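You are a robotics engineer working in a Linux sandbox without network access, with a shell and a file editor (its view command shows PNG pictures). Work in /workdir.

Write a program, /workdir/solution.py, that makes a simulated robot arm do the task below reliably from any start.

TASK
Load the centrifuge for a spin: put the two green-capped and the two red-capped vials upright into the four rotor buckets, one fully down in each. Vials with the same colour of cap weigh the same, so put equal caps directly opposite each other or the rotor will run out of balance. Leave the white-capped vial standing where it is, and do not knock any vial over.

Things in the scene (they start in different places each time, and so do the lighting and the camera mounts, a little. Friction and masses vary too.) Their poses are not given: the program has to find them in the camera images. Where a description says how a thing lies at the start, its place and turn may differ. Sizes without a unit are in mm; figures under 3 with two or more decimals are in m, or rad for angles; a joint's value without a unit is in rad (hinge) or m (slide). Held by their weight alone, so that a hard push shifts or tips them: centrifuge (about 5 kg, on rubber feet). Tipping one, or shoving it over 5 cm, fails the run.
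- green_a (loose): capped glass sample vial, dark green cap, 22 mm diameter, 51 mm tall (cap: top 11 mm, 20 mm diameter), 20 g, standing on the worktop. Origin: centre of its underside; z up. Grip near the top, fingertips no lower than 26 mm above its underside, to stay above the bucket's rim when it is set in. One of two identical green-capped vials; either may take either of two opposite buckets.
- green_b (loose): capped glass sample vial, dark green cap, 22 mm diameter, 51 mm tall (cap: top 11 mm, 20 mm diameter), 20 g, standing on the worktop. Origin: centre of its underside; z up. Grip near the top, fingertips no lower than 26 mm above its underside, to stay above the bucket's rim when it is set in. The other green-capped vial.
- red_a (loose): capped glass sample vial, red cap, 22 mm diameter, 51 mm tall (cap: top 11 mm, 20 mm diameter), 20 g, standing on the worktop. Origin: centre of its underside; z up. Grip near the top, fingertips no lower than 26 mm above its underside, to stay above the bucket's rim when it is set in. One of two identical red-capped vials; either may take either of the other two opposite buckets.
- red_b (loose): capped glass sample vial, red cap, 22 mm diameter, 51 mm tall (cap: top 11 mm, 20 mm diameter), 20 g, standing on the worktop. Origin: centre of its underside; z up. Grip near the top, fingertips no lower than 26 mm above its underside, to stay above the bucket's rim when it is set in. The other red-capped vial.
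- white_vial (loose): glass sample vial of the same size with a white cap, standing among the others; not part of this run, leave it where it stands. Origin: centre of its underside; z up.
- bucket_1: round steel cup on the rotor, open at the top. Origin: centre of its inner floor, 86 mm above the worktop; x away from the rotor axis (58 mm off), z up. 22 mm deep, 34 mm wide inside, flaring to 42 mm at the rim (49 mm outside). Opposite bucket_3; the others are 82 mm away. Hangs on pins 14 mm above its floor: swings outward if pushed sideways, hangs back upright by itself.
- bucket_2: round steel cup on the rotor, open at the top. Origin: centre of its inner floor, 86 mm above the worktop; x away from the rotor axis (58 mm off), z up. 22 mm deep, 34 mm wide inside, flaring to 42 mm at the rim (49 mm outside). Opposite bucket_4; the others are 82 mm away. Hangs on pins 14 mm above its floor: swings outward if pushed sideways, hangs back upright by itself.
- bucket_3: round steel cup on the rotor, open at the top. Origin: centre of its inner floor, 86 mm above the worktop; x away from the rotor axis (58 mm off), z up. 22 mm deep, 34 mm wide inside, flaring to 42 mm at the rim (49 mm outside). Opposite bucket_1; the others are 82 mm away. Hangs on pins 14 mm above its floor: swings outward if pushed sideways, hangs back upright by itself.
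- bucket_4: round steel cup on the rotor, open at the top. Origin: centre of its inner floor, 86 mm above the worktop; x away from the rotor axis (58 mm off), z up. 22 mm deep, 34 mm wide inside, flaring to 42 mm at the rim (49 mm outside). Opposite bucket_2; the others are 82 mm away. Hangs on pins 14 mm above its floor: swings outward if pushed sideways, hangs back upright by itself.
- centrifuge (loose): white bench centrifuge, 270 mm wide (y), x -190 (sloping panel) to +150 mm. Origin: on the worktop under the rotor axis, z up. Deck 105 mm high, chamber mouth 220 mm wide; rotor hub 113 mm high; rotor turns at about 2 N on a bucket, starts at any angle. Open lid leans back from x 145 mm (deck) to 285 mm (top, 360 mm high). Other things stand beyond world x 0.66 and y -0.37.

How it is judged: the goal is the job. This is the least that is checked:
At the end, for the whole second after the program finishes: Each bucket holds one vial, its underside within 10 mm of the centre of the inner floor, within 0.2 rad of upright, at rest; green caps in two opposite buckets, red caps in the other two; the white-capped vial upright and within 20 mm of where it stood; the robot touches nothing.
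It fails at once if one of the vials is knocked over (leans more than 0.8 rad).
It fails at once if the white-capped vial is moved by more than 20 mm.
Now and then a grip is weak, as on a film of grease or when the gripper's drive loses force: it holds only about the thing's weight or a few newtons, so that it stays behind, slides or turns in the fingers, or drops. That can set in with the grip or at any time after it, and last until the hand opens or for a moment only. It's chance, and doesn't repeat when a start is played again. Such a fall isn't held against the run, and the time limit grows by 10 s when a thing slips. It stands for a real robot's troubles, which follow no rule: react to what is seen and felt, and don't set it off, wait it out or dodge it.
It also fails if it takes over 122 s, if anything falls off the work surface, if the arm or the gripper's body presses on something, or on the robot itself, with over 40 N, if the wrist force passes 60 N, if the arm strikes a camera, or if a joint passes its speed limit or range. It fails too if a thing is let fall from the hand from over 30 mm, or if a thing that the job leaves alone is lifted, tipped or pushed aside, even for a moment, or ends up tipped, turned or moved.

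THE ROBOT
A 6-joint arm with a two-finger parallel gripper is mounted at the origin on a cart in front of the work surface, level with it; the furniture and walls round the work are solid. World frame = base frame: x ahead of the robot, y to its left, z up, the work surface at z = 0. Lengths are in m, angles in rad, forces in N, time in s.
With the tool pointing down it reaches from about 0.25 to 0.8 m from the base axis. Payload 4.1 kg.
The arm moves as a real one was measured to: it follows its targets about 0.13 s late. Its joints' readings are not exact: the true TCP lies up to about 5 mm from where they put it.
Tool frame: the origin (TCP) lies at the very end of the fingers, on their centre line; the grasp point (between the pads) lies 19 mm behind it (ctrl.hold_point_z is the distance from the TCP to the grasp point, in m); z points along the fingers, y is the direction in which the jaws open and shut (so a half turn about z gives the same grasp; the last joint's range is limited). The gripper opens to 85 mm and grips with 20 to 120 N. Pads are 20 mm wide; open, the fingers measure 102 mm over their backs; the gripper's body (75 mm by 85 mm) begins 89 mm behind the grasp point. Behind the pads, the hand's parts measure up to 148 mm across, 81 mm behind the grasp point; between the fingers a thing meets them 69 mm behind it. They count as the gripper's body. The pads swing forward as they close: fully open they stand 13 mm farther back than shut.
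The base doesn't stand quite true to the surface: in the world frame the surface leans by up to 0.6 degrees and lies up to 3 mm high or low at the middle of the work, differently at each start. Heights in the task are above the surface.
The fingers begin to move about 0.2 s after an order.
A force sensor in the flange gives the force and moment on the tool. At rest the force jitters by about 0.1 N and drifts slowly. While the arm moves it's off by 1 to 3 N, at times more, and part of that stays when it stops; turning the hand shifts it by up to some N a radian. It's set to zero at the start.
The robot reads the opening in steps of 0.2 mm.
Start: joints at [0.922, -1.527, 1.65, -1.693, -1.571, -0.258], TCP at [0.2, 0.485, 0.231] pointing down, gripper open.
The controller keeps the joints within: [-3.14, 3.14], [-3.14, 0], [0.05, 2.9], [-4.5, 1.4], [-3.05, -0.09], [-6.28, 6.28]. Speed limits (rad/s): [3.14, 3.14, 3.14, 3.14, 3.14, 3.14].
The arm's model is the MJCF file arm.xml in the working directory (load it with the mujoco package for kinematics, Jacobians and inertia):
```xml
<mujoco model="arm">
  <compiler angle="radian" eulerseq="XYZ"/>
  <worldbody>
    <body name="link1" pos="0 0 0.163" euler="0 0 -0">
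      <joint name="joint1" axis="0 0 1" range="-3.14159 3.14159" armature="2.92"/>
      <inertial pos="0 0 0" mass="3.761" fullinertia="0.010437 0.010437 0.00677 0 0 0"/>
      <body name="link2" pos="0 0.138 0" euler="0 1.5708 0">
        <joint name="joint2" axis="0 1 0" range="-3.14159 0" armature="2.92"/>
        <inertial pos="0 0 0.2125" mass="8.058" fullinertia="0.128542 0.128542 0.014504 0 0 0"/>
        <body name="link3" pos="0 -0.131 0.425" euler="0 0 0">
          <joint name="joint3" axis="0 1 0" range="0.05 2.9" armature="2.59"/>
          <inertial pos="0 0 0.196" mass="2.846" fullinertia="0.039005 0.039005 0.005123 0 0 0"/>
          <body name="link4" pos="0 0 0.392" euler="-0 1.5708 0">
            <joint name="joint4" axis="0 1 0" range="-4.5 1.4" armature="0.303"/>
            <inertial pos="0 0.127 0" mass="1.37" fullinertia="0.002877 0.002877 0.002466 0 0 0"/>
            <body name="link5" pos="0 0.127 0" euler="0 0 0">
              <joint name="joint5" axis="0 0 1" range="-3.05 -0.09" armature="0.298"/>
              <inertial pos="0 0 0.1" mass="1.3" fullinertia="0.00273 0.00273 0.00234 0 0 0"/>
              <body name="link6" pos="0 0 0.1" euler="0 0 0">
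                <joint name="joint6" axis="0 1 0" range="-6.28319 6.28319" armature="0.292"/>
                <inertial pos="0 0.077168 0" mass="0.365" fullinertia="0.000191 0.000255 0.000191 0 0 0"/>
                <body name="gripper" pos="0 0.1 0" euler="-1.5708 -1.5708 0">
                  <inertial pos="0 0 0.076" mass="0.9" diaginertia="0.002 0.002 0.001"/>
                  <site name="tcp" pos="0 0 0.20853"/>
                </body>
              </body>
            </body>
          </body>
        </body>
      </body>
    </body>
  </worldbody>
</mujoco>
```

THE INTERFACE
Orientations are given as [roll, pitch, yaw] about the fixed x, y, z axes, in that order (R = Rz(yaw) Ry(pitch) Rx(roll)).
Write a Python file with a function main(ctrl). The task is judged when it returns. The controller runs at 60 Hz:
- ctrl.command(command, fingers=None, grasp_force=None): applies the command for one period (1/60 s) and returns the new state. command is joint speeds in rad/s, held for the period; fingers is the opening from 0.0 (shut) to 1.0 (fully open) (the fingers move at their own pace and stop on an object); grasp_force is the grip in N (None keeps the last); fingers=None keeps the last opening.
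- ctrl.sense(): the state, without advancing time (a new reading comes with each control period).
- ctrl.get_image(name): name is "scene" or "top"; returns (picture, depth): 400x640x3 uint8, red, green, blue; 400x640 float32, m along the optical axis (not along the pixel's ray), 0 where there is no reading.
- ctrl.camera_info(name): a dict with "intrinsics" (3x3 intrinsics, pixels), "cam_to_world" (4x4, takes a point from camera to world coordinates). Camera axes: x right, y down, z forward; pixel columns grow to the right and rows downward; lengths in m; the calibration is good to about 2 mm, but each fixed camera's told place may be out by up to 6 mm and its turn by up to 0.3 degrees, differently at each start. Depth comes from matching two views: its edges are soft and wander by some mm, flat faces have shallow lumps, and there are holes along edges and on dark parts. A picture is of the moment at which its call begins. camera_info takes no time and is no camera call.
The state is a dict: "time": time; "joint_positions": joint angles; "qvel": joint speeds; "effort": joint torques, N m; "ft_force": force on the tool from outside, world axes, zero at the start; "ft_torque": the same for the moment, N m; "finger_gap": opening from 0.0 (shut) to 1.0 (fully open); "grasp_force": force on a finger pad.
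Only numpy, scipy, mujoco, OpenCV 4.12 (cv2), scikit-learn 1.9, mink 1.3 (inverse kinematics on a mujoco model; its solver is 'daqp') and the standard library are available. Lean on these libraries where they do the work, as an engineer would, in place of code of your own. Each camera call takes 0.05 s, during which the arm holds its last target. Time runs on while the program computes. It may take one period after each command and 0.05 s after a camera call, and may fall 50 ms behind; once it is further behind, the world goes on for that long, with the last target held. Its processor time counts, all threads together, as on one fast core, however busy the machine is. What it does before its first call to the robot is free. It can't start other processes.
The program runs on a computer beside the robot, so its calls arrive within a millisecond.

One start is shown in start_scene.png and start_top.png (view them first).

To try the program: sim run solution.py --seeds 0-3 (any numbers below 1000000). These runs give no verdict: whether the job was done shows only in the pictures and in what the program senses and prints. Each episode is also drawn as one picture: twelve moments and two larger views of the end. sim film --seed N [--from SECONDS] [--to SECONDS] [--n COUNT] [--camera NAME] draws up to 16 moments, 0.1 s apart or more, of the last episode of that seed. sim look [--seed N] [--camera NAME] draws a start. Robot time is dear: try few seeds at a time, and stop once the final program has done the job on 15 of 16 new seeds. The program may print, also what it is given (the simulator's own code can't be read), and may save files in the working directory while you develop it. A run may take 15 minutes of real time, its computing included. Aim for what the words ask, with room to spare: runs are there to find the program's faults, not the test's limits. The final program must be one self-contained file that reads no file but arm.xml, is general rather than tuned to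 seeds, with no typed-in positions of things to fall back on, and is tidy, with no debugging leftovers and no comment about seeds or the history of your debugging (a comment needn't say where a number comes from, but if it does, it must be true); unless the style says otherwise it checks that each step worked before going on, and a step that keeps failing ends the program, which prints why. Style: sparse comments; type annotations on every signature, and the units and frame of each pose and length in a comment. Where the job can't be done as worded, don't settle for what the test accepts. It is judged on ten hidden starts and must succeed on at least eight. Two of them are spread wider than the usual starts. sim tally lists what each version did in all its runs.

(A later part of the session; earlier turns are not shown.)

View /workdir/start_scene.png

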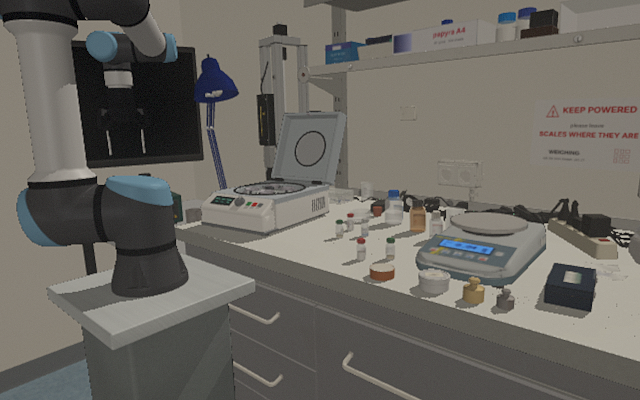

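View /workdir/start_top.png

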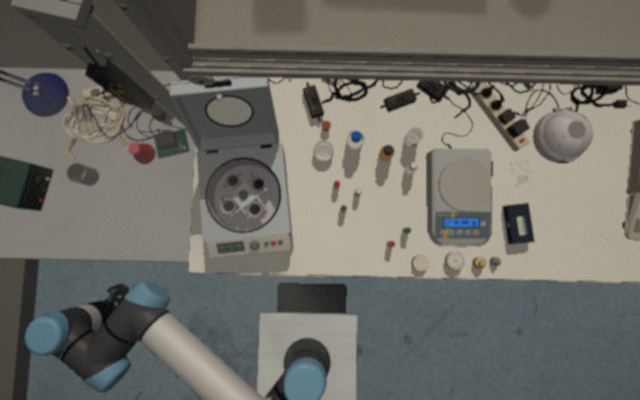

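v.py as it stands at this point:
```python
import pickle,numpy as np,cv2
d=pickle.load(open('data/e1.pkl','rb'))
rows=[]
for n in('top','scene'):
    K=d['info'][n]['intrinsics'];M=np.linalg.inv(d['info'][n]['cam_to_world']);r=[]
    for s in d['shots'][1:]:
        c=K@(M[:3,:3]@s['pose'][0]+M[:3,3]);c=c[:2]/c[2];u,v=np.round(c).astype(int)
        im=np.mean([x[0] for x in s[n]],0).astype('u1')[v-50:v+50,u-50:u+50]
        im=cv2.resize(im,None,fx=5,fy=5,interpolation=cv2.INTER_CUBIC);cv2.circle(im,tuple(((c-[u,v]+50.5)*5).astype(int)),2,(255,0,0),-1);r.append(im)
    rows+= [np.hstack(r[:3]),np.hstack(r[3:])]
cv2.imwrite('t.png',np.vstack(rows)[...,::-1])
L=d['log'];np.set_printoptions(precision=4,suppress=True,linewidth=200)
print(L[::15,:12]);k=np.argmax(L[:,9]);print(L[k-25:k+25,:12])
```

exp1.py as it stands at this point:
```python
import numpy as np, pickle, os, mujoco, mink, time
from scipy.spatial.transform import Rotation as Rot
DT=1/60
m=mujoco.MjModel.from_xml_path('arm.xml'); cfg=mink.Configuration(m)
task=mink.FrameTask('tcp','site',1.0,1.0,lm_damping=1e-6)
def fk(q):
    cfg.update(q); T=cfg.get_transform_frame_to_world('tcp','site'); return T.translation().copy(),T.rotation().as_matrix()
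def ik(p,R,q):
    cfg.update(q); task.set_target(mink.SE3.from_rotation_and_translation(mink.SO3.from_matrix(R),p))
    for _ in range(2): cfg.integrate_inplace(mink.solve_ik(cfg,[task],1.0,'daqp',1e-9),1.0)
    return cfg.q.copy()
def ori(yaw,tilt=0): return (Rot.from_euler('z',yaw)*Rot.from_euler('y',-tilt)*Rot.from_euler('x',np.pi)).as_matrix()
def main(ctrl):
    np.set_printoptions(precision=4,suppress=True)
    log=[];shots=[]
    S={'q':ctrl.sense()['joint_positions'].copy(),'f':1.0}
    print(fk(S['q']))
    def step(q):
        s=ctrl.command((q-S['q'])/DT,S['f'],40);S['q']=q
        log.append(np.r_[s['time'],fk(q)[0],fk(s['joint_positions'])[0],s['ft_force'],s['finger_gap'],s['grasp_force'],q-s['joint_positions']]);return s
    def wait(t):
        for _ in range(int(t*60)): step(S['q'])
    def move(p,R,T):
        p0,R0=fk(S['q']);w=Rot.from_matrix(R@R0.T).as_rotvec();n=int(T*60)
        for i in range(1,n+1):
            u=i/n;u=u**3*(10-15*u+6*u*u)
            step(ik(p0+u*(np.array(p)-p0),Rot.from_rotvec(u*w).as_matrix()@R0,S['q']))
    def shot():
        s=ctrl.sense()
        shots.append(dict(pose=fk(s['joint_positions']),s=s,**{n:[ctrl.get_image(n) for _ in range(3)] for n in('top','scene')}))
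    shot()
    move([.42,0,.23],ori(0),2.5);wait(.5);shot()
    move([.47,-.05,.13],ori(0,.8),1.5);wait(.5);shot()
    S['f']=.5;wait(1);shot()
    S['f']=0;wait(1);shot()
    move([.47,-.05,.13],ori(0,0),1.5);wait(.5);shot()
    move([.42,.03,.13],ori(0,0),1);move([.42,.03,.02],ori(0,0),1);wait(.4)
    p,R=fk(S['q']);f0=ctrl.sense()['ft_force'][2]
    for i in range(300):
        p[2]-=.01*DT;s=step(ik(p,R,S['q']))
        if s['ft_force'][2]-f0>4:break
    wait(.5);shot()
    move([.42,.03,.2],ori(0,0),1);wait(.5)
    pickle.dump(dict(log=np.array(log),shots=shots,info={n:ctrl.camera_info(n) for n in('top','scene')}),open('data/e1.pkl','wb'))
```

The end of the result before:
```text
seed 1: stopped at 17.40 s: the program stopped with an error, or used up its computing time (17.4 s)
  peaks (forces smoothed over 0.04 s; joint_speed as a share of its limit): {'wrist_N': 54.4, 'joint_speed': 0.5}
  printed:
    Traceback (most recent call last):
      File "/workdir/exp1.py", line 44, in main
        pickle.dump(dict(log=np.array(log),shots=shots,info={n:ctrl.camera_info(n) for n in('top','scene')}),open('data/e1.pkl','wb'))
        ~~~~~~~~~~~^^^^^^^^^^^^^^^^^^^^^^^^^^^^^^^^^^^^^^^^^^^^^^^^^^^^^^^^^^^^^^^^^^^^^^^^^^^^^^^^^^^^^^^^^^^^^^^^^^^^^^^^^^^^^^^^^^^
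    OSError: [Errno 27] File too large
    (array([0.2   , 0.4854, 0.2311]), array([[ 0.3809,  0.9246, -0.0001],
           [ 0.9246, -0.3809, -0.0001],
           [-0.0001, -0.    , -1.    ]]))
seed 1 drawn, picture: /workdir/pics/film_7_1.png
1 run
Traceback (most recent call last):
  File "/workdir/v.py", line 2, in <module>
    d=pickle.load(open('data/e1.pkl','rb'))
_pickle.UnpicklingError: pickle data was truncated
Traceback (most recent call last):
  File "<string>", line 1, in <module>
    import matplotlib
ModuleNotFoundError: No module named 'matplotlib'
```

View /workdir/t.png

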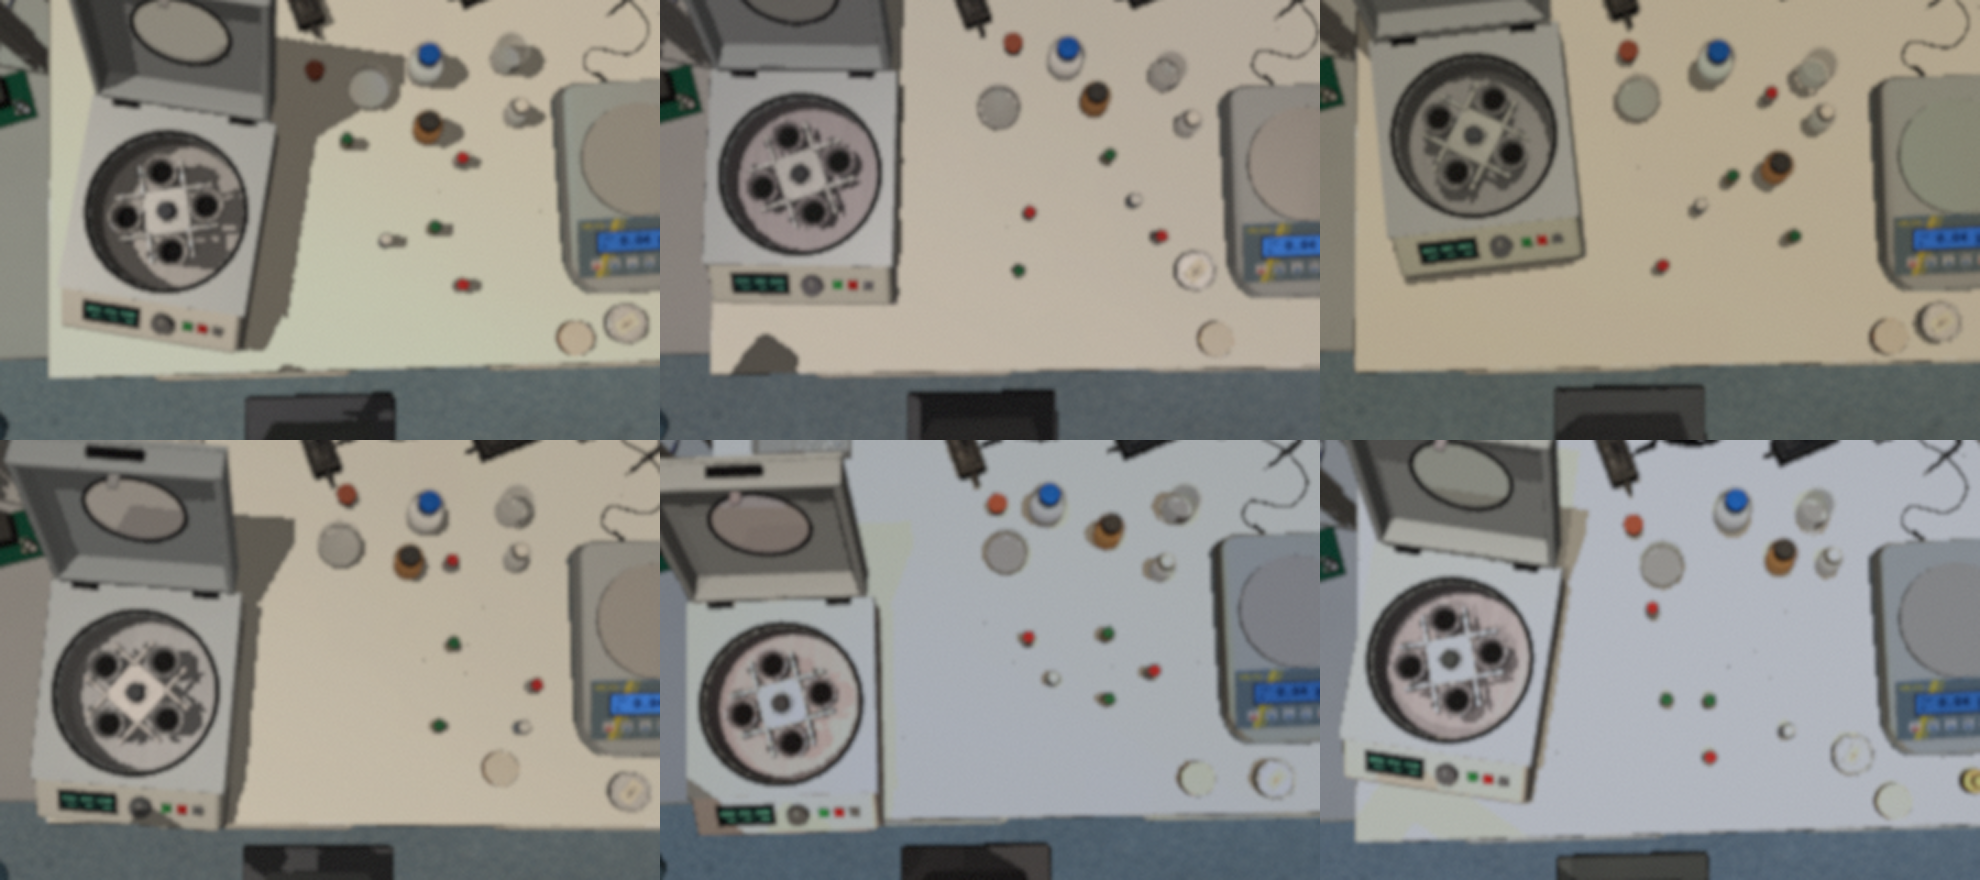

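```bash
cd /workdir; python - <<'E'
s=open('exp1.py').read()
s=s.replace("[ctrl.get_image(n) for _ in range(3)]","[(np.mean([ctrl.get_image(n)[0] for _ in range(3)],0).astype('u1'),ctrl.get_image(n)[1].astype('f2'))]")
s=s.replace("[.42,.03,.02]","[.42,.03,.012]").replace("p[2]-=.01*DT","p[2]-=.004*DT").replace(">4:break",">3:break")
s=s.replace("    wait(.5);shot()\n    move([.42,.03,.2]","    p[2]+=.002;step(ik(p,R,S['q']));wait(.5);shot()\n    move([.42,.03,.2]")
open('exp1.py','w').write(s)
E
sim run exp1.py --seeds 1; python v.py
```

View /workdir/t.png

```text
seed 1: ran (20.05 s)
  peaks (forces smoothed over 0.04 s; joint_speed as a share of its limit): {'wrist_N': 7.52, 'joint_speed': 0.5}
  printed:
    (array([0.2   , 0.4854, 0.2311]), array([[ 0.3809,  0.9246, -0.0001],
           [ 0.9246, -0.3809, -0.0001],
           [-0.0001, -0.    , -1.    ]]))
seed 1 drawn, picture: /workdir/pics/film_8_1.png
1 run
[[ 0.4167  0.2     0.4854  0.2311  0.2     0.4854  0.2312  0.1924  0.2386 -0.1298  1.      0.    ]
 [ 0.6667  0.2022  0.4804  0.2311  0.2005  0.4842  0.2311  0.0341  0.7906 -0.402   1.      0.    ]
 [ 0.9167  0.2139  0.4547  0.2311  0.207   0.4699  0.2311 -1.0089  1.7062 -0.0908  1.      0.    ]
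 [ 1.1667  0.2378  0.4019  0.231   0.225   0.4308  0.2311 -1.8295  0.3345 -1.2519  1.      0.    ]
 [ 1.4167  0.2724  0.3257  0.2308  0.2549  0.3658  0.2311 -0.2586  0.4716 -0.2848  1.      0.    ]
 [ 1.6667  0.3127  0.2366  0.2306  0.2932  0.2823  0.2309 -4.0838  1.5252 -0.4223  1.      0.    ]
 [ 1.9167  0.3527  0.1485  0.2304  0.3339  0.1927  0.2306 -2.808  -0.3992  1.487   1.      0.    ]
 [ 2.1667  0.386   0.0749  0.2302  0.3707  0.1109  0.2303 -2.8591  0.4021 -1.4731  1.      0.    ]
 [ 2.4167  0.4084  0.0257  0.2301  0.3984  0.0486  0.2301 -4.5224 -1.6037  1.1344  1.      0.    ]
 [ 2.6667  0.4185  0.0034  0.23    0.4143  0.0127  0.23   -4.9893 -0.303   0.8796  1.      0.    ]
 [ 2.9167  0.42   -0.      0.23    0.4196  0.001   0.23   -5.6557 -0.0319 -0.2434  1.      0.    ]
 [ 3.1667  0.42   -0.      0.23    0.42    0.      0.23   -5.6799  0.4256  0.1661  1.      0.    ]
 [ 3.8167  0.42   -0.      0.23    0.42    0.      0.23   -5.2884  0.4475  0.0339  1.      0.    ]
 [ 4.0667  0.4221 -0.0021  0.2258  0.4206 -0.0006  0.2289 -5.0994  1.3241  0.1471  1.      0.    ]
 [ 4.3167  0.4313 -0.0113  0.2073  0.4264 -0.0061  0.2179 -4.5499  0.0832  0.0632  1.      0.    ]
 [ 4.5667  0.446  -0.026   0.1779  0.4391 -0.0185  0.1929 -4.778   0.1203  0.0228  1.      0.    ]
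 [ 4.8167  0.4603 -0.0403  0.1494  0.4544 -0.0338  0.1624 -6.86   -0.0257 -1.9248  1.      0.    ]
 [ 5.0667  0.4685 -0.0485  0.1329  0.4656 -0.0455  0.1392 -7.7553 -0.3205 -2.8448  1.      0.    ]
 [ 5.3167  0.47   -0.05    0.13    0.4695 -0.0497  0.1304 -7.2529  0.4212 -2.3776  1.      0.    ]
 [ 5.5667  0.47   -0.05    0.13    0.47   -0.05    0.13   -6.919   0.2676 -1.9809  1.      0.    ]
 [ 6.2167  0.47   -0.05    0.13    0.47   -0.05    0.13   -7.2927  0.1168 -2.1934  1.      0.    ]
 [ 6.4667  0.47   -0.05    0.13    0.47   -0.05    0.13   -7.059   0.2121 -2.3905  0.9016  0.    ]
 [ 6.7167  0.47   -0.05    0.13    0.47   -0.05    0.13   -7.2577  0.0641 -2.2379  0.502   0.    ]
 [ 6.9667  0.47   -0.05    0.13    0.47   -0.05    0.13   -7.1452  0.0542 -2.0124  0.5     0.    ]
 [ 7.6167  0.47   -0.05    0.13    0.47   -0.05    0.13   -7.3729  0.2572 -2.2502  0.5     0.    ]
 [ 7.8667  0.47   -0.05    0.13    0.47   -0.05    0.13   -7.1846  0.0956 -2.0487  0.4016  0.    ]
 [ 8.1167  0.47   -0.05    0.13    0.47   -0.05    0.13   -7.3639  0.0122 -1.9521  0.002   0.    ]
 [ 8.3667  0.47   -0.05    0.13    0.47   -0.05    0.13   -7.364   0.0379 -1.9512  0.      0.    ]
 [ 9.0167  0.47   -0.05    0.13    0.47   -0.05    0.13   -7.2127  0.1179 -2.0905  0.      0.    ]
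 [ 9.2667  0.47   -0.05    0.13    0.4699 -0.05    0.1298 -7.4363  0.5035 -2.6151  0.      0.    ]
 [ 9.5167  0.47   -0.05    0.13    0.4701 -0.0502  0.1294 -7.5529  0.4261 -2.2503  0.      0.    ]
 [ 9.7667  0.47   -0.05    0.13    0.4704 -0.0503  0.1295 -7.467  -0.0331 -0.5935  0.      0.    ]
 [10.0167  0.47   -0.05    0.13    0.4705 -0.0502  0.1297 -5.9263  0.6919 -0.9027  0.      0.    ]
 [10.2667  0.47   -0.05    0.13    0.4703 -0.0501  0.1299 -4.6215 -0.6348  0.3631  0.      0.    ]
 [10.5167  0.47   -0.05    0.13    0.4701 -0.05    0.1299 -4.5033  0.2179  0.3165  0.      0.    ]
 [10.7667  0.47   -0.05    0.13    0.47   -0.05    0.13   -4.8378  0.2436 -0.1226  0.      0.    ]
 [11.4167  0.47   -0.05    0.13    0.47   -0.05    0.13   -4.7859  0.3527 -0.0066  0.      0.    ]
 [11.6667  0.4639 -0.0403  0.13    0.4683 -0.0474  0.13   -5.138  -1.52   -0.4936  0.      0.    ]
 [11.9167  0.4434 -0.0075  0.13    0.4545 -0.0251  0.13   -4.4969  0.0338  0.3554  0.      0.    ]
 [12.1667  0.4243  0.0231  0.13    0.433   0.0095  0.1301 -4.9648  1.1429 -1.0227  0.      0.    ]
 [12.4167  0.42    0.03    0.13    0.4213  0.0281  0.1301 -5.531  -0.1259  0.797   0.      0.    ]
 [12.6667  0.42    0.03    0.1156  0.4202  0.0299  0.1261 -4.993   0.3888  2.3584  0.      0.    ]
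 [12.9167  0.42    0.03    0.0673  0.4204  0.0299  0.0934 -3.9802  0.1863  1.7675  0.      0.    ]
 [13.1667  0.42    0.03    0.0222  0.4202  0.03    0.0424 -5.1122  0.8537  0.8777  0.      0.    ]
 [13.4167  0.42    0.03    0.012   0.4198  0.03    0.0147 -5.2683 -0.3642 -0.2423  0.      0.    ]
 [13.6667  0.42    0.03    0.012   0.42    0.03    0.0121 -4.5678  0.3276  0.4658  0.      0.    ]
 [13.9167  0.42    0.03    0.0115  0.42    0.03    0.0119 -4.8985  0.5551  0.3047  0.      0.    ]
 [14.1667  0.42    0.03    0.0105  0.42    0.03    0.011  -4.6503  0.3808  0.6978  0.      0.    ]
 [14.4167  0.42    0.03    0.0095  0.42    0.03    0.0101 -5.3514  0.329  -0.0007  0.      0.    ]
 [14.6667  0.42    0.03    0.0085  0.42    0.03    0.009  -5.0204  0.5084  0.1639  0.      0.    ]
 [14.9167  0.42    0.03    0.0075  0.42    0.03    0.008  -5.3257  0.8485  0.2137  0.      0.    ]
 [15.1667  0.42    0.03    0.0065  0.42    0.03    0.007  -5.471  -0.1181  0.3627  0.      0.    ]
 [15.4167  0.42    0.03    0.0055  0.42    0.03    0.006  -4.9387 -0.1196  0.2592  0.      0.    ]
 [15.6667  0.42    0.03    0.0045  0.42    0.03    0.005  -5.4207 -0.2014 -0.2308  0.      0.    ]
 [15.9167  0.42    0.03    0.0035  0.42    0.03    0.004  -5.5981  0.2824 -0.2489  0.      0.    ]
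 [16.1667  0.42    0.03    0.0025  0.42    0.03    0.003  -5.7224 -0.0726  0.2788  0.      0.    ]
 [16.4167  0.42    0.03    0.0039  0.4199  0.03    0.0026 -5.6779 -0.077   0.1333  0.      0.    ]
 [16.6667  0.42    0.03    0.0039  0.42    0.03    0.0038 -5.6813  0.1316  0.171   0.      0.    ]
 [17.3167  0.42    0.03    0.0044  0.42    0.03    0.0039 -5.6956  0.1565  0.3007  0.      0.    ]
 [17.5667  0.42    0.03    0.0403  0.4197  0.03    0.0161 -5.453   0.4609 -1.8948  0.      0.    ]
 [17.8167  0.42    0.03    0.1262  0.4207  0.0298  0.081  -4.5632  0.4417 -2.4045  0.      0.    ]
 [18.0667  0.42    0.03    0.191   0.421   0.0298  0.1633 -4.1276  1.2718  1.8117  0.      0.    ]
 [18.3167  0.42    0.03    0.2     0.4203  0.0299  0.1978 -4.6792 -0.0509  0.1356  0.      0.    ]
 [18.5667  0.42    0.03    0.2     0.42    0.03    0.2    -5.6329 -0.0353  0.0656  0.      0.    ]]
[[ 15.95     0.42     0.03     0.0034   0.42     0.03     0.0039  -5.7332  -0.0788  -0.0927   0.       0.    ]
 [ 15.9667   0.42     0.03     0.0033   0.42     0.03     0.0038  -5.8508   0.0714   0.0088   0.       0.    ]
 [ 15.9833   0.42     0.03     0.0033   0.42     0.03     0.0038  -5.8435  -0.0324  -0.0681   0.       0.    ]
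 [ 16.       0.42     0.03     0.0032   0.42     0.03     0.0037  -5.8092  -0.3002  -0.0528   0.       0.    ]
 [ 16.0167   0.42     0.03     0.0031   0.42     0.03     0.0036  -5.8271  -0.0906   0.1783   0.       0.    ]
 [ 16.0333   0.42     0.03     0.0031   0.42     0.03     0.0036  -6.313   -0.2257   0.0177   0.       0.    ]
 [ 16.05     0.42     0.03     0.003    0.42     0.03     0.0035  -5.9893  -0.0552   0.0495   0.       0.    ]
 [ 16.0667   0.42     0.03     0.0029   0.42     0.03     0.0034  -6.0969  -0.1858  -0.0293   0.       0.    ]
 [ 16.0833   0.42     0.03     0.0029   0.42     0.03     0.0034  -5.8708  -0.4205   0.0392   0.       0.    ]
 [ 16.1      0.42     0.03     0.0028   0.42     0.03     0.0033  -5.8607  -0.3934   0.266    0.       0.    ]
 [ 16.1167   0.42     0.03     0.0027   0.42     0.03     0.0032  -5.8765  -0.3596  -0.0023   0.       0.    ]
 [ 16.1333   0.42     0.03     0.0027   0.42     0.03     0.0032  -6.0401  -0.3145   0.0247   0.       0.    ]
 [ 16.15     0.42     0.03     0.0026   0.42     0.03     0.0031  -5.6442  -0.2799   0.1125   0.       0.    ]
 [ 16.1667   0.42     0.03     0.0025   0.42     0.03     0.003   -5.7224  -0.0726   0.2788   0.       0.    ]
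 [ 16.1833   0.42     0.03     0.0025   0.42     0.03     0.003   -5.9618  -0.0341   0.2276   0.       0.    ]
 [ 16.2      0.42     0.03     0.0024   0.42     0.03     0.0029  -6.1326  -0.211    0.2182   0.       0.    ]
 [ 16.2167   0.42     0.03     0.0023   0.42     0.03     0.0028  -5.9185  -0.4309   0.2908   0.       0.    ]
 [ 16.2333   0.42     0.03     0.0023   0.42     0.03     0.0028  -5.872   -0.1517   0.2828   0.       0.    ]
 [ 16.25     0.42     0.03     0.0022   0.42     0.03     0.0027  -5.8862  -0.1509   0.1523   0.       0.    ]
 [ 16.2667   0.42     0.03     0.0021   0.42     0.03     0.0027  -5.9447   0.1413   0.2283   0.       0.    ]
 [ 16.2833   0.42     0.03     0.0021   0.42     0.03     0.0026  -5.755   -0.0337   0.0668   0.       0.    ]
 [ 16.3      0.42     0.03     0.002    0.42     0.03     0.0025  -5.7882   0.1885   0.2144   0.       0.    ]
 [ 16.3167   0.42     0.03     0.0019   0.42     0.03     0.0024  -5.6205   0.2441   0.5259   0.       0.103 ]
 [ 16.3333   0.42     0.03     0.0019   0.42     0.03     0.0024  -7.1896   0.0704   5.1499   0.       2.4375]
 [ 16.35     0.42     0.03     0.0039   0.42     0.03     0.0024  -9.3368   0.3112   8.9733   0.       4.3863]
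 [ 16.3667   0.42     0.03     0.0039   0.42     0.03     0.0024 -10.4322   0.5096  11.4881   0.       5.6684]
 [ 16.3833   0.42     0.03     0.0039   0.42     0.03     0.0024  -7.8945   0.3439   5.3134   0.       2.6445]
 [ 16.4      0.42     0.03     0.0039   0.42     0.03     0.0025  -5.7066  -0.1895  -0.205    0.       0.    ]
 [ 16.4167   0.42     0.03     0.0039   0.4199   0.03     0.0026  -5.6779  -0.077    0.1333   0.       0.    ]
 [ 16.4333   0.42     0.03     0.0039   0.42     0.03     0.0028  -5.5808  -0.1389   0.3986   0.       0.    ]
 [ 16.45     0.42     0.03     0.0039   0.42     0.03     0.003   -5.3787   0.0596   0.2559   0.       0.    ]
 [ 16.4667   0.42     0.03     0.0039   0.42     0.03     0.0032  -5.5663  -0.0187   0.054    0.       0.    ]
 [ 16.4833   0.42     0.03     0.0039   0.42     0.03     0.0033  -5.7645  -0.295    0.1317   0.       0.    ]
 [ 16.5      0.42     0.03     0.0039   0.42     0.03     0.0034  -5.6148  -0.0943   0.0983   0.       0.    ]
 [ 16.5167   0.42     0.03     0.0039   0.42     0.03     0.0035  -5.8254  -0.0166   0.1197   0.       0.    ]
 [ 16.5333   0.42     0.03     0.0039   0.42     0.03     0.0036  -5.6612   0.29     0.0624   0.       0.    ]
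 [ 16.55     0.42     0.03     0.0039   0.42     0.03     0.0037  -5.7637   0.2317   0.0809   0.       0.    ]
 [ 16.5667   0.42     0.03     0.0039   0.42     0.03     0.0037  -5.78     0.0561   0.0891   0.       0.    ]
 [ 16.5833   0.42     0.03     0.0039   0.42     0.03     0.0038  -5.5753   0.0605   0.1045   0.       0.    ]
 [ 16.6      0.42     0.03     0.0039   0.42     0.03     0.0038  -5.5874   0.1442   0.1225   0.       0.    ]
 [ 16.6167   0.42     0.03     0.0039   0.42     0.03     0.0038  -5.459    0.3499   0.3273   0.       0.    ]
 [ 16.6333   0.42     0.03     0.0039   0.42     0.03     0.0038  -5.4944   0.2144   0.0902   0.       0.    ]
 [ 16.65     0.42     0.03     0.0039   0.42     0.03     0.0038  -5.5435   0.2291   0.2902   0.       0.    ]
 [ 16.6667   0.42     0.03     0.0039   0.42     0.03     0.0038  -5.6813   0.1316   0.171    0.       0.    ]
 [ 16.6833   0.42     0.03     0.0039   0.42     0.03     0.0039  -5.6509   0.1519   0.3099   0.       0.    ]
 [ 16.7      0.42     0.03     0.0039   0.42     0.03     0.0038  -5.884    0.1689   0.2644   0.       0.    ]
 [ 16.7167   0.42     0.03     0.0039   0.42     0.03     0.0039  -5.6875   0.2994   0.343    0.       0.    ]
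 [ 16.7333   0.42     0.03     0.0039   0.42     0.03     0.0039  -5.6527   0.0813   0.4211   0.       0.    ]
 [ 16.75     0.42     0.03     0.0039   0.42     0.03     0.0039  -5.8492   0.211    0.4788   0.       0.    ]
 [ 16.7667   0.42     0.03     0.0039   0.42     0.03     0.0039  -5.7745   0.0289   0.2572   0.       0.    ]]
```

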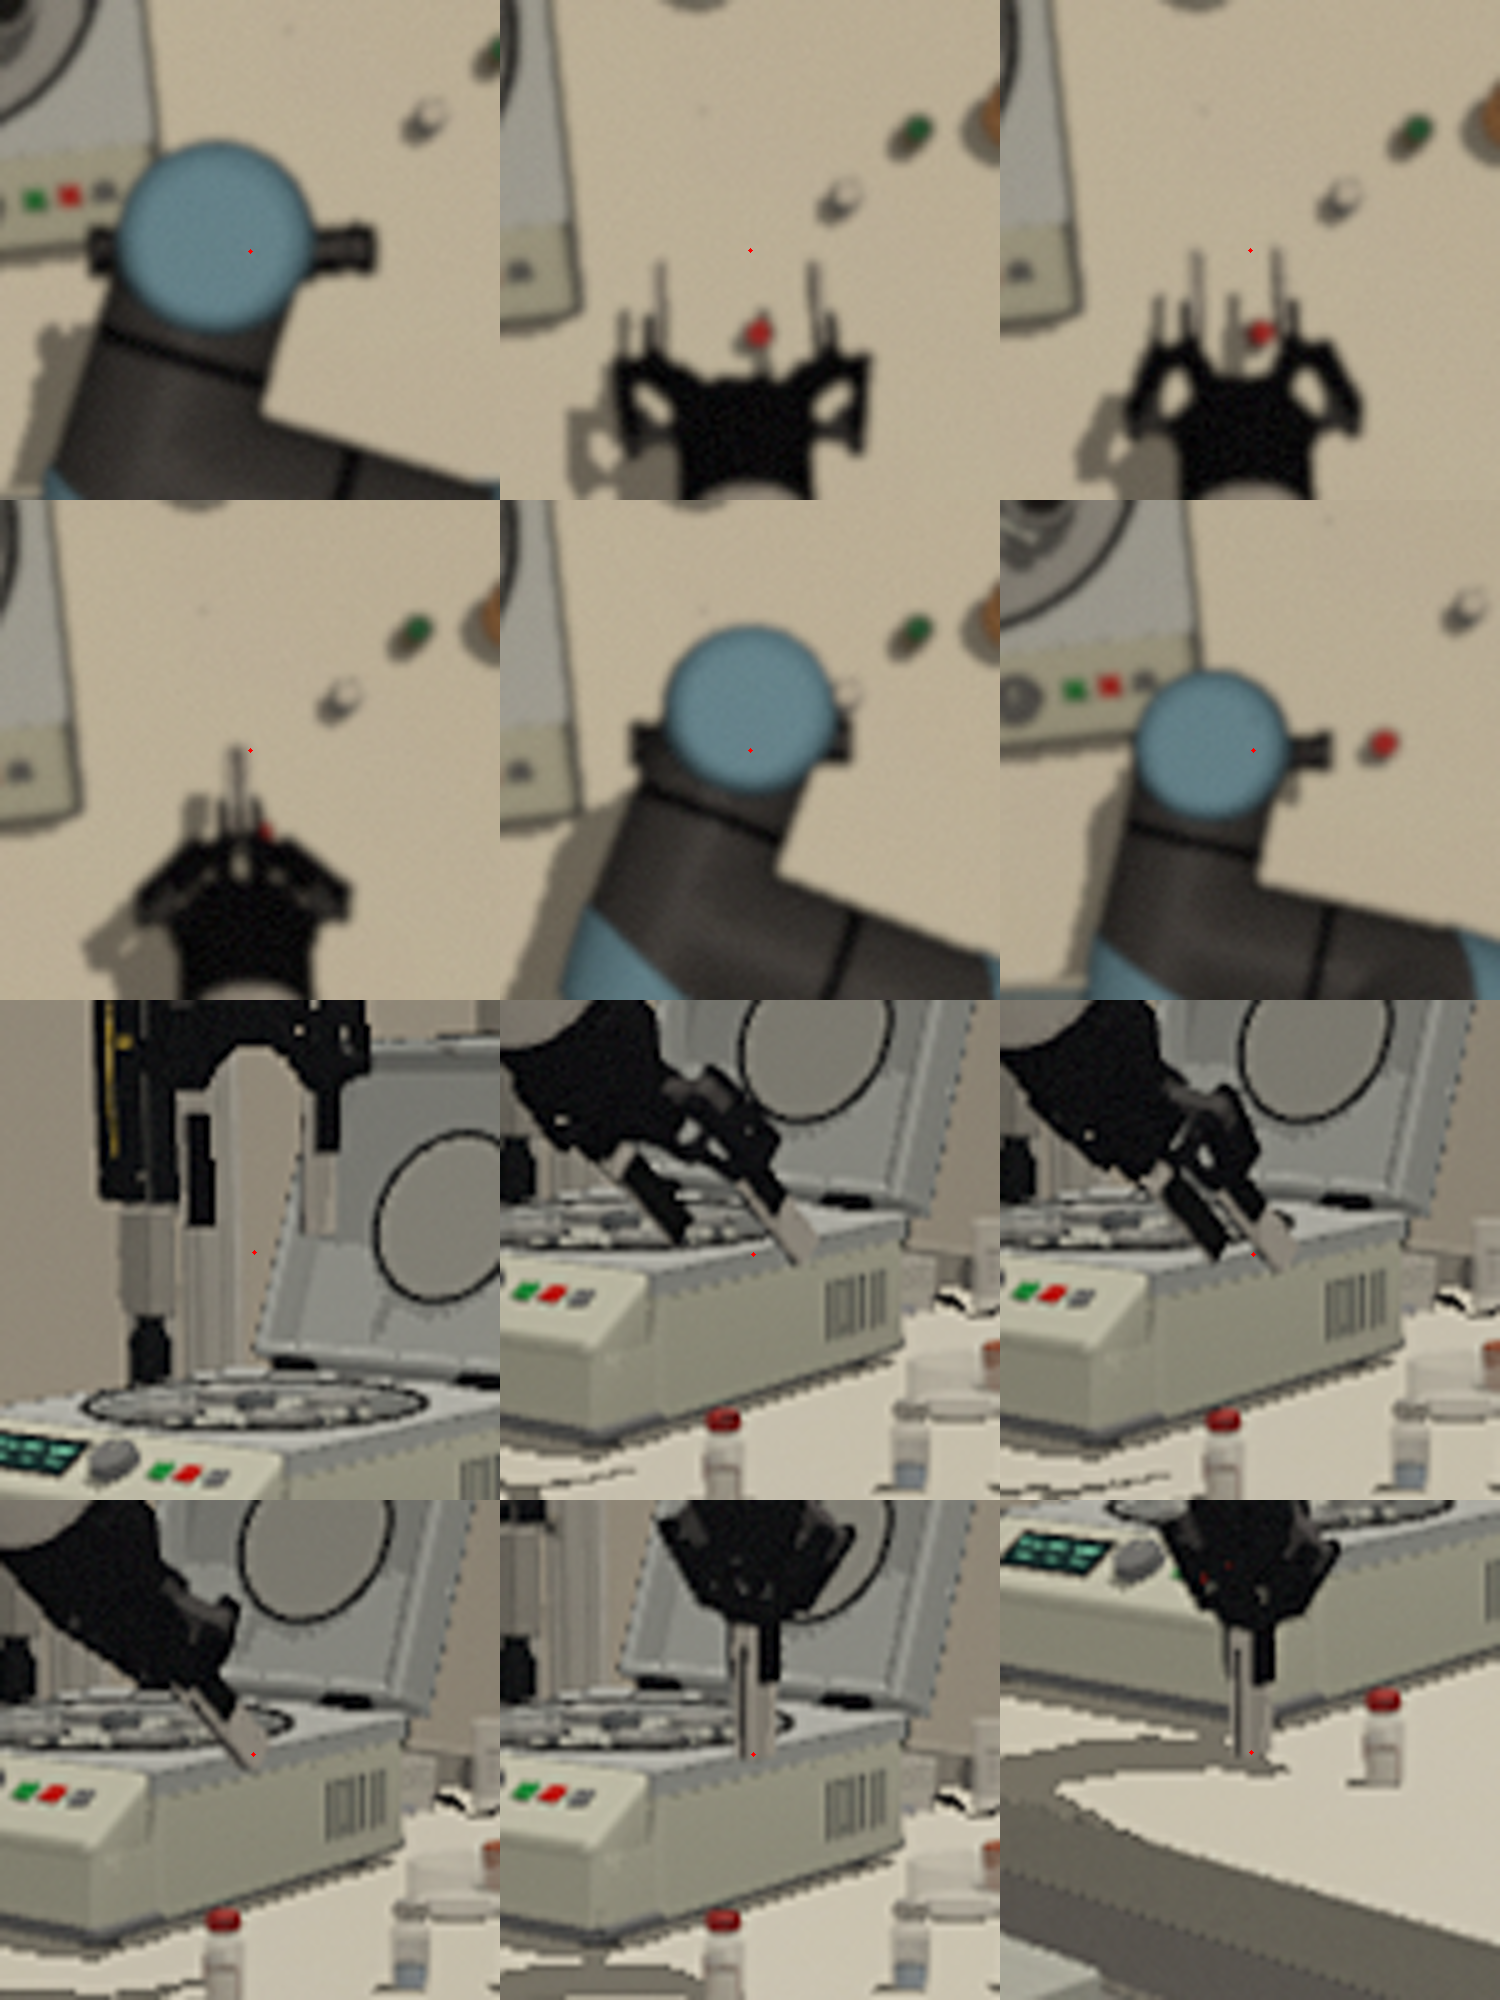

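```bash
cd /workdir; cat > v.py <<'E'
import pickle,glob,numpy as np,cv2
from scipy import ndimage as ndi
np.set_printoptions(precision=3,suppress=True,linewidth=200)
T=[];H=[]
for f in sorted(glob.glob('data/c*.pkl')):
    d=pickle.load(open(f,'rb'));K=d['top_info']['intrinsics'];M=d['top_info']['cam_to_world'];Mi=np.linalg.inv(M)
    im=np.mean([x[0] for x in d['top']],0).astype('f4');Z=np.array([x[1] for x in d['top']]);z=Z.sum(0)/np.maximum((Z>0).sum(0),1)
    v,u=np.mgrid[:400,:640];ray=np.stack([(u-K[0,2])/K[0,0],(v-K[1,2])/K[1,1],np.ones(u.shape)],-1)@M[:3,:3].T
    P=ray*z[...,None]+M[:3,3]
    m=(z>0)&(P[...,0]>.35)&(P[...,0]<.75)&(P[...,1]>-.35)&(P[...,1]<.4)&(abs(P[...,2])<.02)
    A=np.c_[P[m][:,:2]-[.5,0],np.ones(m.sum())];b=P[m][:,2]
    for _ in range(3):
        c=np.linalg.lstsq(A,b,rcond=None)[0];k=abs(A@c-b)<.006;A=A[k];b=b[k]
    h=P[...,2]-((P[...,:2]-[.5,0])@c[:2]+c[2]);h[z==0]=0
    w=np.median(im[m],0);print(f,'plane',c*1000,w)
    dk=(abs(h-.105)<.015)&(P[...,1]>0)&(P[...,1]<.5)&(P[...,0]>.3)&(P[...,0]<.75)
    L,n=ndi.label(dk);dk=ndi.binary_fill_holes(L==np.argmax(np.bincount(L[L>0])));c0=P[dk&(z>0)].mean(0);print(' deck',c0,np.median(h[dk&(h>.09)]))
    g=np.arange(-.16,.16,.0005);X,Y=np.meshgrid(c0[0]-g,c0[1]-g,indexing='ij');Q=np.stack([X,Y,X*0+.105+c[2]],-1)@Mi[:3,:3].T+Mi[:3,3];Q=Q@K.T
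    T.append(cv2.remap(im,(Q[...,0]/Q[...,2]).astype('f4'),(Q[...,1]/Q[...,2]).astype('f4'),cv2.INTER_CUBIC))
    n=im/w;s=ndi.gaussian_filter(n,(.7,.7,0))
    for nm,sc in(('red',(s[...,0]-np.maximum(s[...,1],s[...,2]))/(s.sum(-1)+.1)),('grn',(s[...,1]-np.maximum(s[...,0],s[...,2]))/(s.sum(-1)+.1))):
        pk=(sc==ndi.maximum_filter(sc,7))&(sc>(.15 if nm=='red' else .05))&(P[...,0]>.3)&(P[...,0]<.85)&(abs(P[...,1])<.5)
        for i,j in np.argwhere(pk): print('  ',nm,P[i,j,:2],'%.2f'%sc[i,j],s[i,j]/s[i,j].sum(),'%.2f'%s[i,j].sum(),'h %.3f'%h[i-2:i+3,j-2:j+3].max(),'area',(sc[i-7:i+8,j-7:j+8]>sc[i,j]/2).sum())
cv2.imwrite('t.png',np.vstack([np.hstack(T[:3]),np.hstack(T[3:6])])[...,::-1].clip(0,255)**.7*255**.3)
E
python v.py
```

View /workdir/t.png

```text
data/c0_901.pkl plane [8.875 7.933 5.015] [193.333 187.667 166.667]
 deck [0.529 0.199 0.094] 0.10393341273585485
   red [ 0.741 -0.015] 0.23 [0.53  0.267 0.203] 0.67 h 0.032 area 46
   red [ 0.595 -0.237] 0.39 [0.616 0.19  0.194] 1.28 h 0.044 area 16
   red [ 0.404 -0.228] 0.40 [0.625 0.186 0.189] 1.28 h 0.048 area 15
   red [0.351 0.151] 0.31 [0.559 0.22  0.221] 1.33 h 0.093 area 9
   grn [ 0.628 -0.062] 0.12 [0.238 0.449 0.313] 0.95 h 0.044 area 11
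   grn [ 0.49  -0.189] 0.13 [0.242 0.448 0.31 ] 0.98 h 0.044 area 13
   grn [0.354 0.173] 0.14 [0.251 0.452 0.297] 1.28 h 0.094 area 8
data/c1_900.pkl plane [ 7.947 -1.877  1.897] [185.667 176.167 161.167]
 deck [0.573 0.237 0.088] 0.10295347284194015
   red [ 0.768 -0.073] 0.21 [0.506 0.275 0.219] 1.31 h 0.031 area 48
   red [ 0.513 -0.095] 0.37 [0.601 0.197 0.202] 1.31 h 0.045 area 12
   red [ 0.474 -0.287] 0.38 [0.609 0.194 0.198] 1.24 h 0.049 area 12
   red [0.407 0.163] 0.35 [0.587 0.21  0.204] 1.31 h 0.094 area 9
   grn [0.766 0.496] 0.10 [0.12 0.5  0.38] 0.62 h -0.138 area 106
   grn [0.718 0.467] 0.06 [0.233 0.415 0.352] 0.80 h -0.128 area 45
   grn [ 0.598 -0.215] 0.12 [0.234 0.45  0.316] 1.00 h 0.045 area 9
   grn [ 0.425 -0.077] 0.11 [0.242 0.442 0.316] 1.06 h 0.045 area 12
   grn [0.407 0.185] 0.17 [0.235 0.471 0.293] 1.44 h 0.094 area 10
data/c2_899.pkl plane [-4.12   3.255 -2.444] [180.667 168.333 144.333]
 deck [0.602 0.211 0.081] 0.1025309680458973
   red [ 0.739 -0.012] 0.22 [0.513 0.272 0.214] 1.25 h 0.031 area 52
   red [ 0.676 -0.224] 0.38 [0.612 0.19  0.198] 1.26 h 0.044 area 11
   red [0.459 0.113] 0.36 [0.59  0.208 0.202] 1.34 h 0.099 area 10
   red [ 0.423 -0.055] 0.36 [0.597 0.197 0.205] 1.31 h 0.045 area 14
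   grn [0.78 0.5 ] 0.11 [0.127 0.498 0.375] 0.64 h -0.129 area 79
   grn [0.714 0.479] 0.06 [0.225 0.42  0.355] 0.82 h -0.132 area 48
   grn [ 0.551 -0.162] 0.12 [0.236 0.45  0.313] 0.97 h 0.045 area 10
   grn [ 0.461 -0.25 ] 0.13 [0.231 0.455 0.314] 0.94 h 0.042 area 10
   grn [0.456 0.135] 0.16 [0.235 0.47  0.295] 1.23 h 0.098 area 12
data/c3_896.pkl plane [ 2.532  6.621 11.554] [188.5   179.167 160.833]
 deck [0.483 0.25  0.099] 0.10336472264507576
   red [ 0.773 -0.049] 0.22 [0.508 0.274 0.218] 1.29 h 0.027 area 52
   red [ 0.672 -0.202] 0.38 [0.61  0.192 0.198] 1.26 h 0.044 area 13
   red [ 0.486 -0.326] 0.37 [0.6   0.197 0.203] 1.29 h 0.045 area 14
   red [0.309 0.184] 0.32 [0.56 0.22 0.22] 1.40 h 0.095 area 10
   grn [0.777 0.497] 0.10 [0.135 0.488 0.376] 0.64 h 0.000 area 59
   grn [ 0.547 -0.204] 0.12 [0.231 0.453 0.316] 0.98 h 0.041 area 10
   grn [ 0.428 -0.181] 0.12 [0.233 0.451 0.315] 1.00 h 0.046 area 12
   grn [0.309 0.206] 0.16 [0.236 0.467 0.297] 1.28 h 0.092 area 9
data/c4_939.pkl plane [ -0.255  10.211 -14.378] [168.167 173.167 177.667]
 deck [0.467 0.269 0.074] 0.10357982930512775
   red [ 0.755 -0.054] 0.27 [0.553 0.267 0.181] 1.60 h 0.036 area 51
   red [ 0.549 -0.097] 0.43 [0.645 0.187 0.168] 1.47 h 0.042 area 14
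   red [ 0.494 -0.285] 0.42 [0.638 0.189 0.173] 1.46 h 0.047 area 16
   grn [ 0.55  -0.218] 0.17 [0.268 0.46  0.272] 1.07 h 0.042 area 11
   grn [ 0.452 -0.214] 0.17 [0.264 0.461 0.274] 1.11 h 0.045 area 9
data/c5_936.pkl plane [-9.627 -0.646 -0.784] [178.    182.333 190.333]
 deck [0.541 0.238 0.085] 0.10355205294609456
   red [ 0.728 -0.025] 0.26 [0.547 0.269 0.184] 1.58 h 0.031 area 50
   red [ 0.604 -0.051] 0.41 [0.631 0.196 0.173] 1.48 h 0.044 area 15
   red [ 0.381 -0.127] 0.42 [0.636 0.193 0.171] 1.51 h 0.046 area 14
   red [0.361 0.189] 0.39 [0.615 0.202 0.182] 1.55 h 0.094 area 9
   grn [0.772 0.498] 0.12 [0.123 0.507 0.37 ] 0.61 h -0.141 area 106
   grn [0.756 0.489] 0.12 [0.114 0.512 0.375] 0.60 h -0.140 area 123
   grn [0.714 0.47 ] 0.08 [0.217 0.435 0.348] 0.73 h -0.130 area 51
   grn [ 0.471 -0.066] 0.17 [0.251 0.467 0.281] 1.18 h 0.042 area 12
   grn [ 0.464 -0.13 ] 0.17 [0.251 0.469 0.28 ] 1.17 h 0.046 area 11
   grn [0.394 0.347] 0.08 [0.243 0.419 0.337] 1.30 h 0.100 area 63
   grn [0.384 0.314] 0.08 [0.234 0.425 0.341] 0.91 h 0.096 area 100
   grn [0.383 0.292] 0.08 [0.242 0.422 0.336] 1.15 h 0.097 area 73
   grn [0.365 0.211] 0.20 [0.247 0.485 0.268] 1.41 h 0.093 area 9
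[ WARN:0@1.738] global loadsave.cpp:1063 imwrite_ Unsupported depth image for selected encoder is fallbacked to CV_8U.
```

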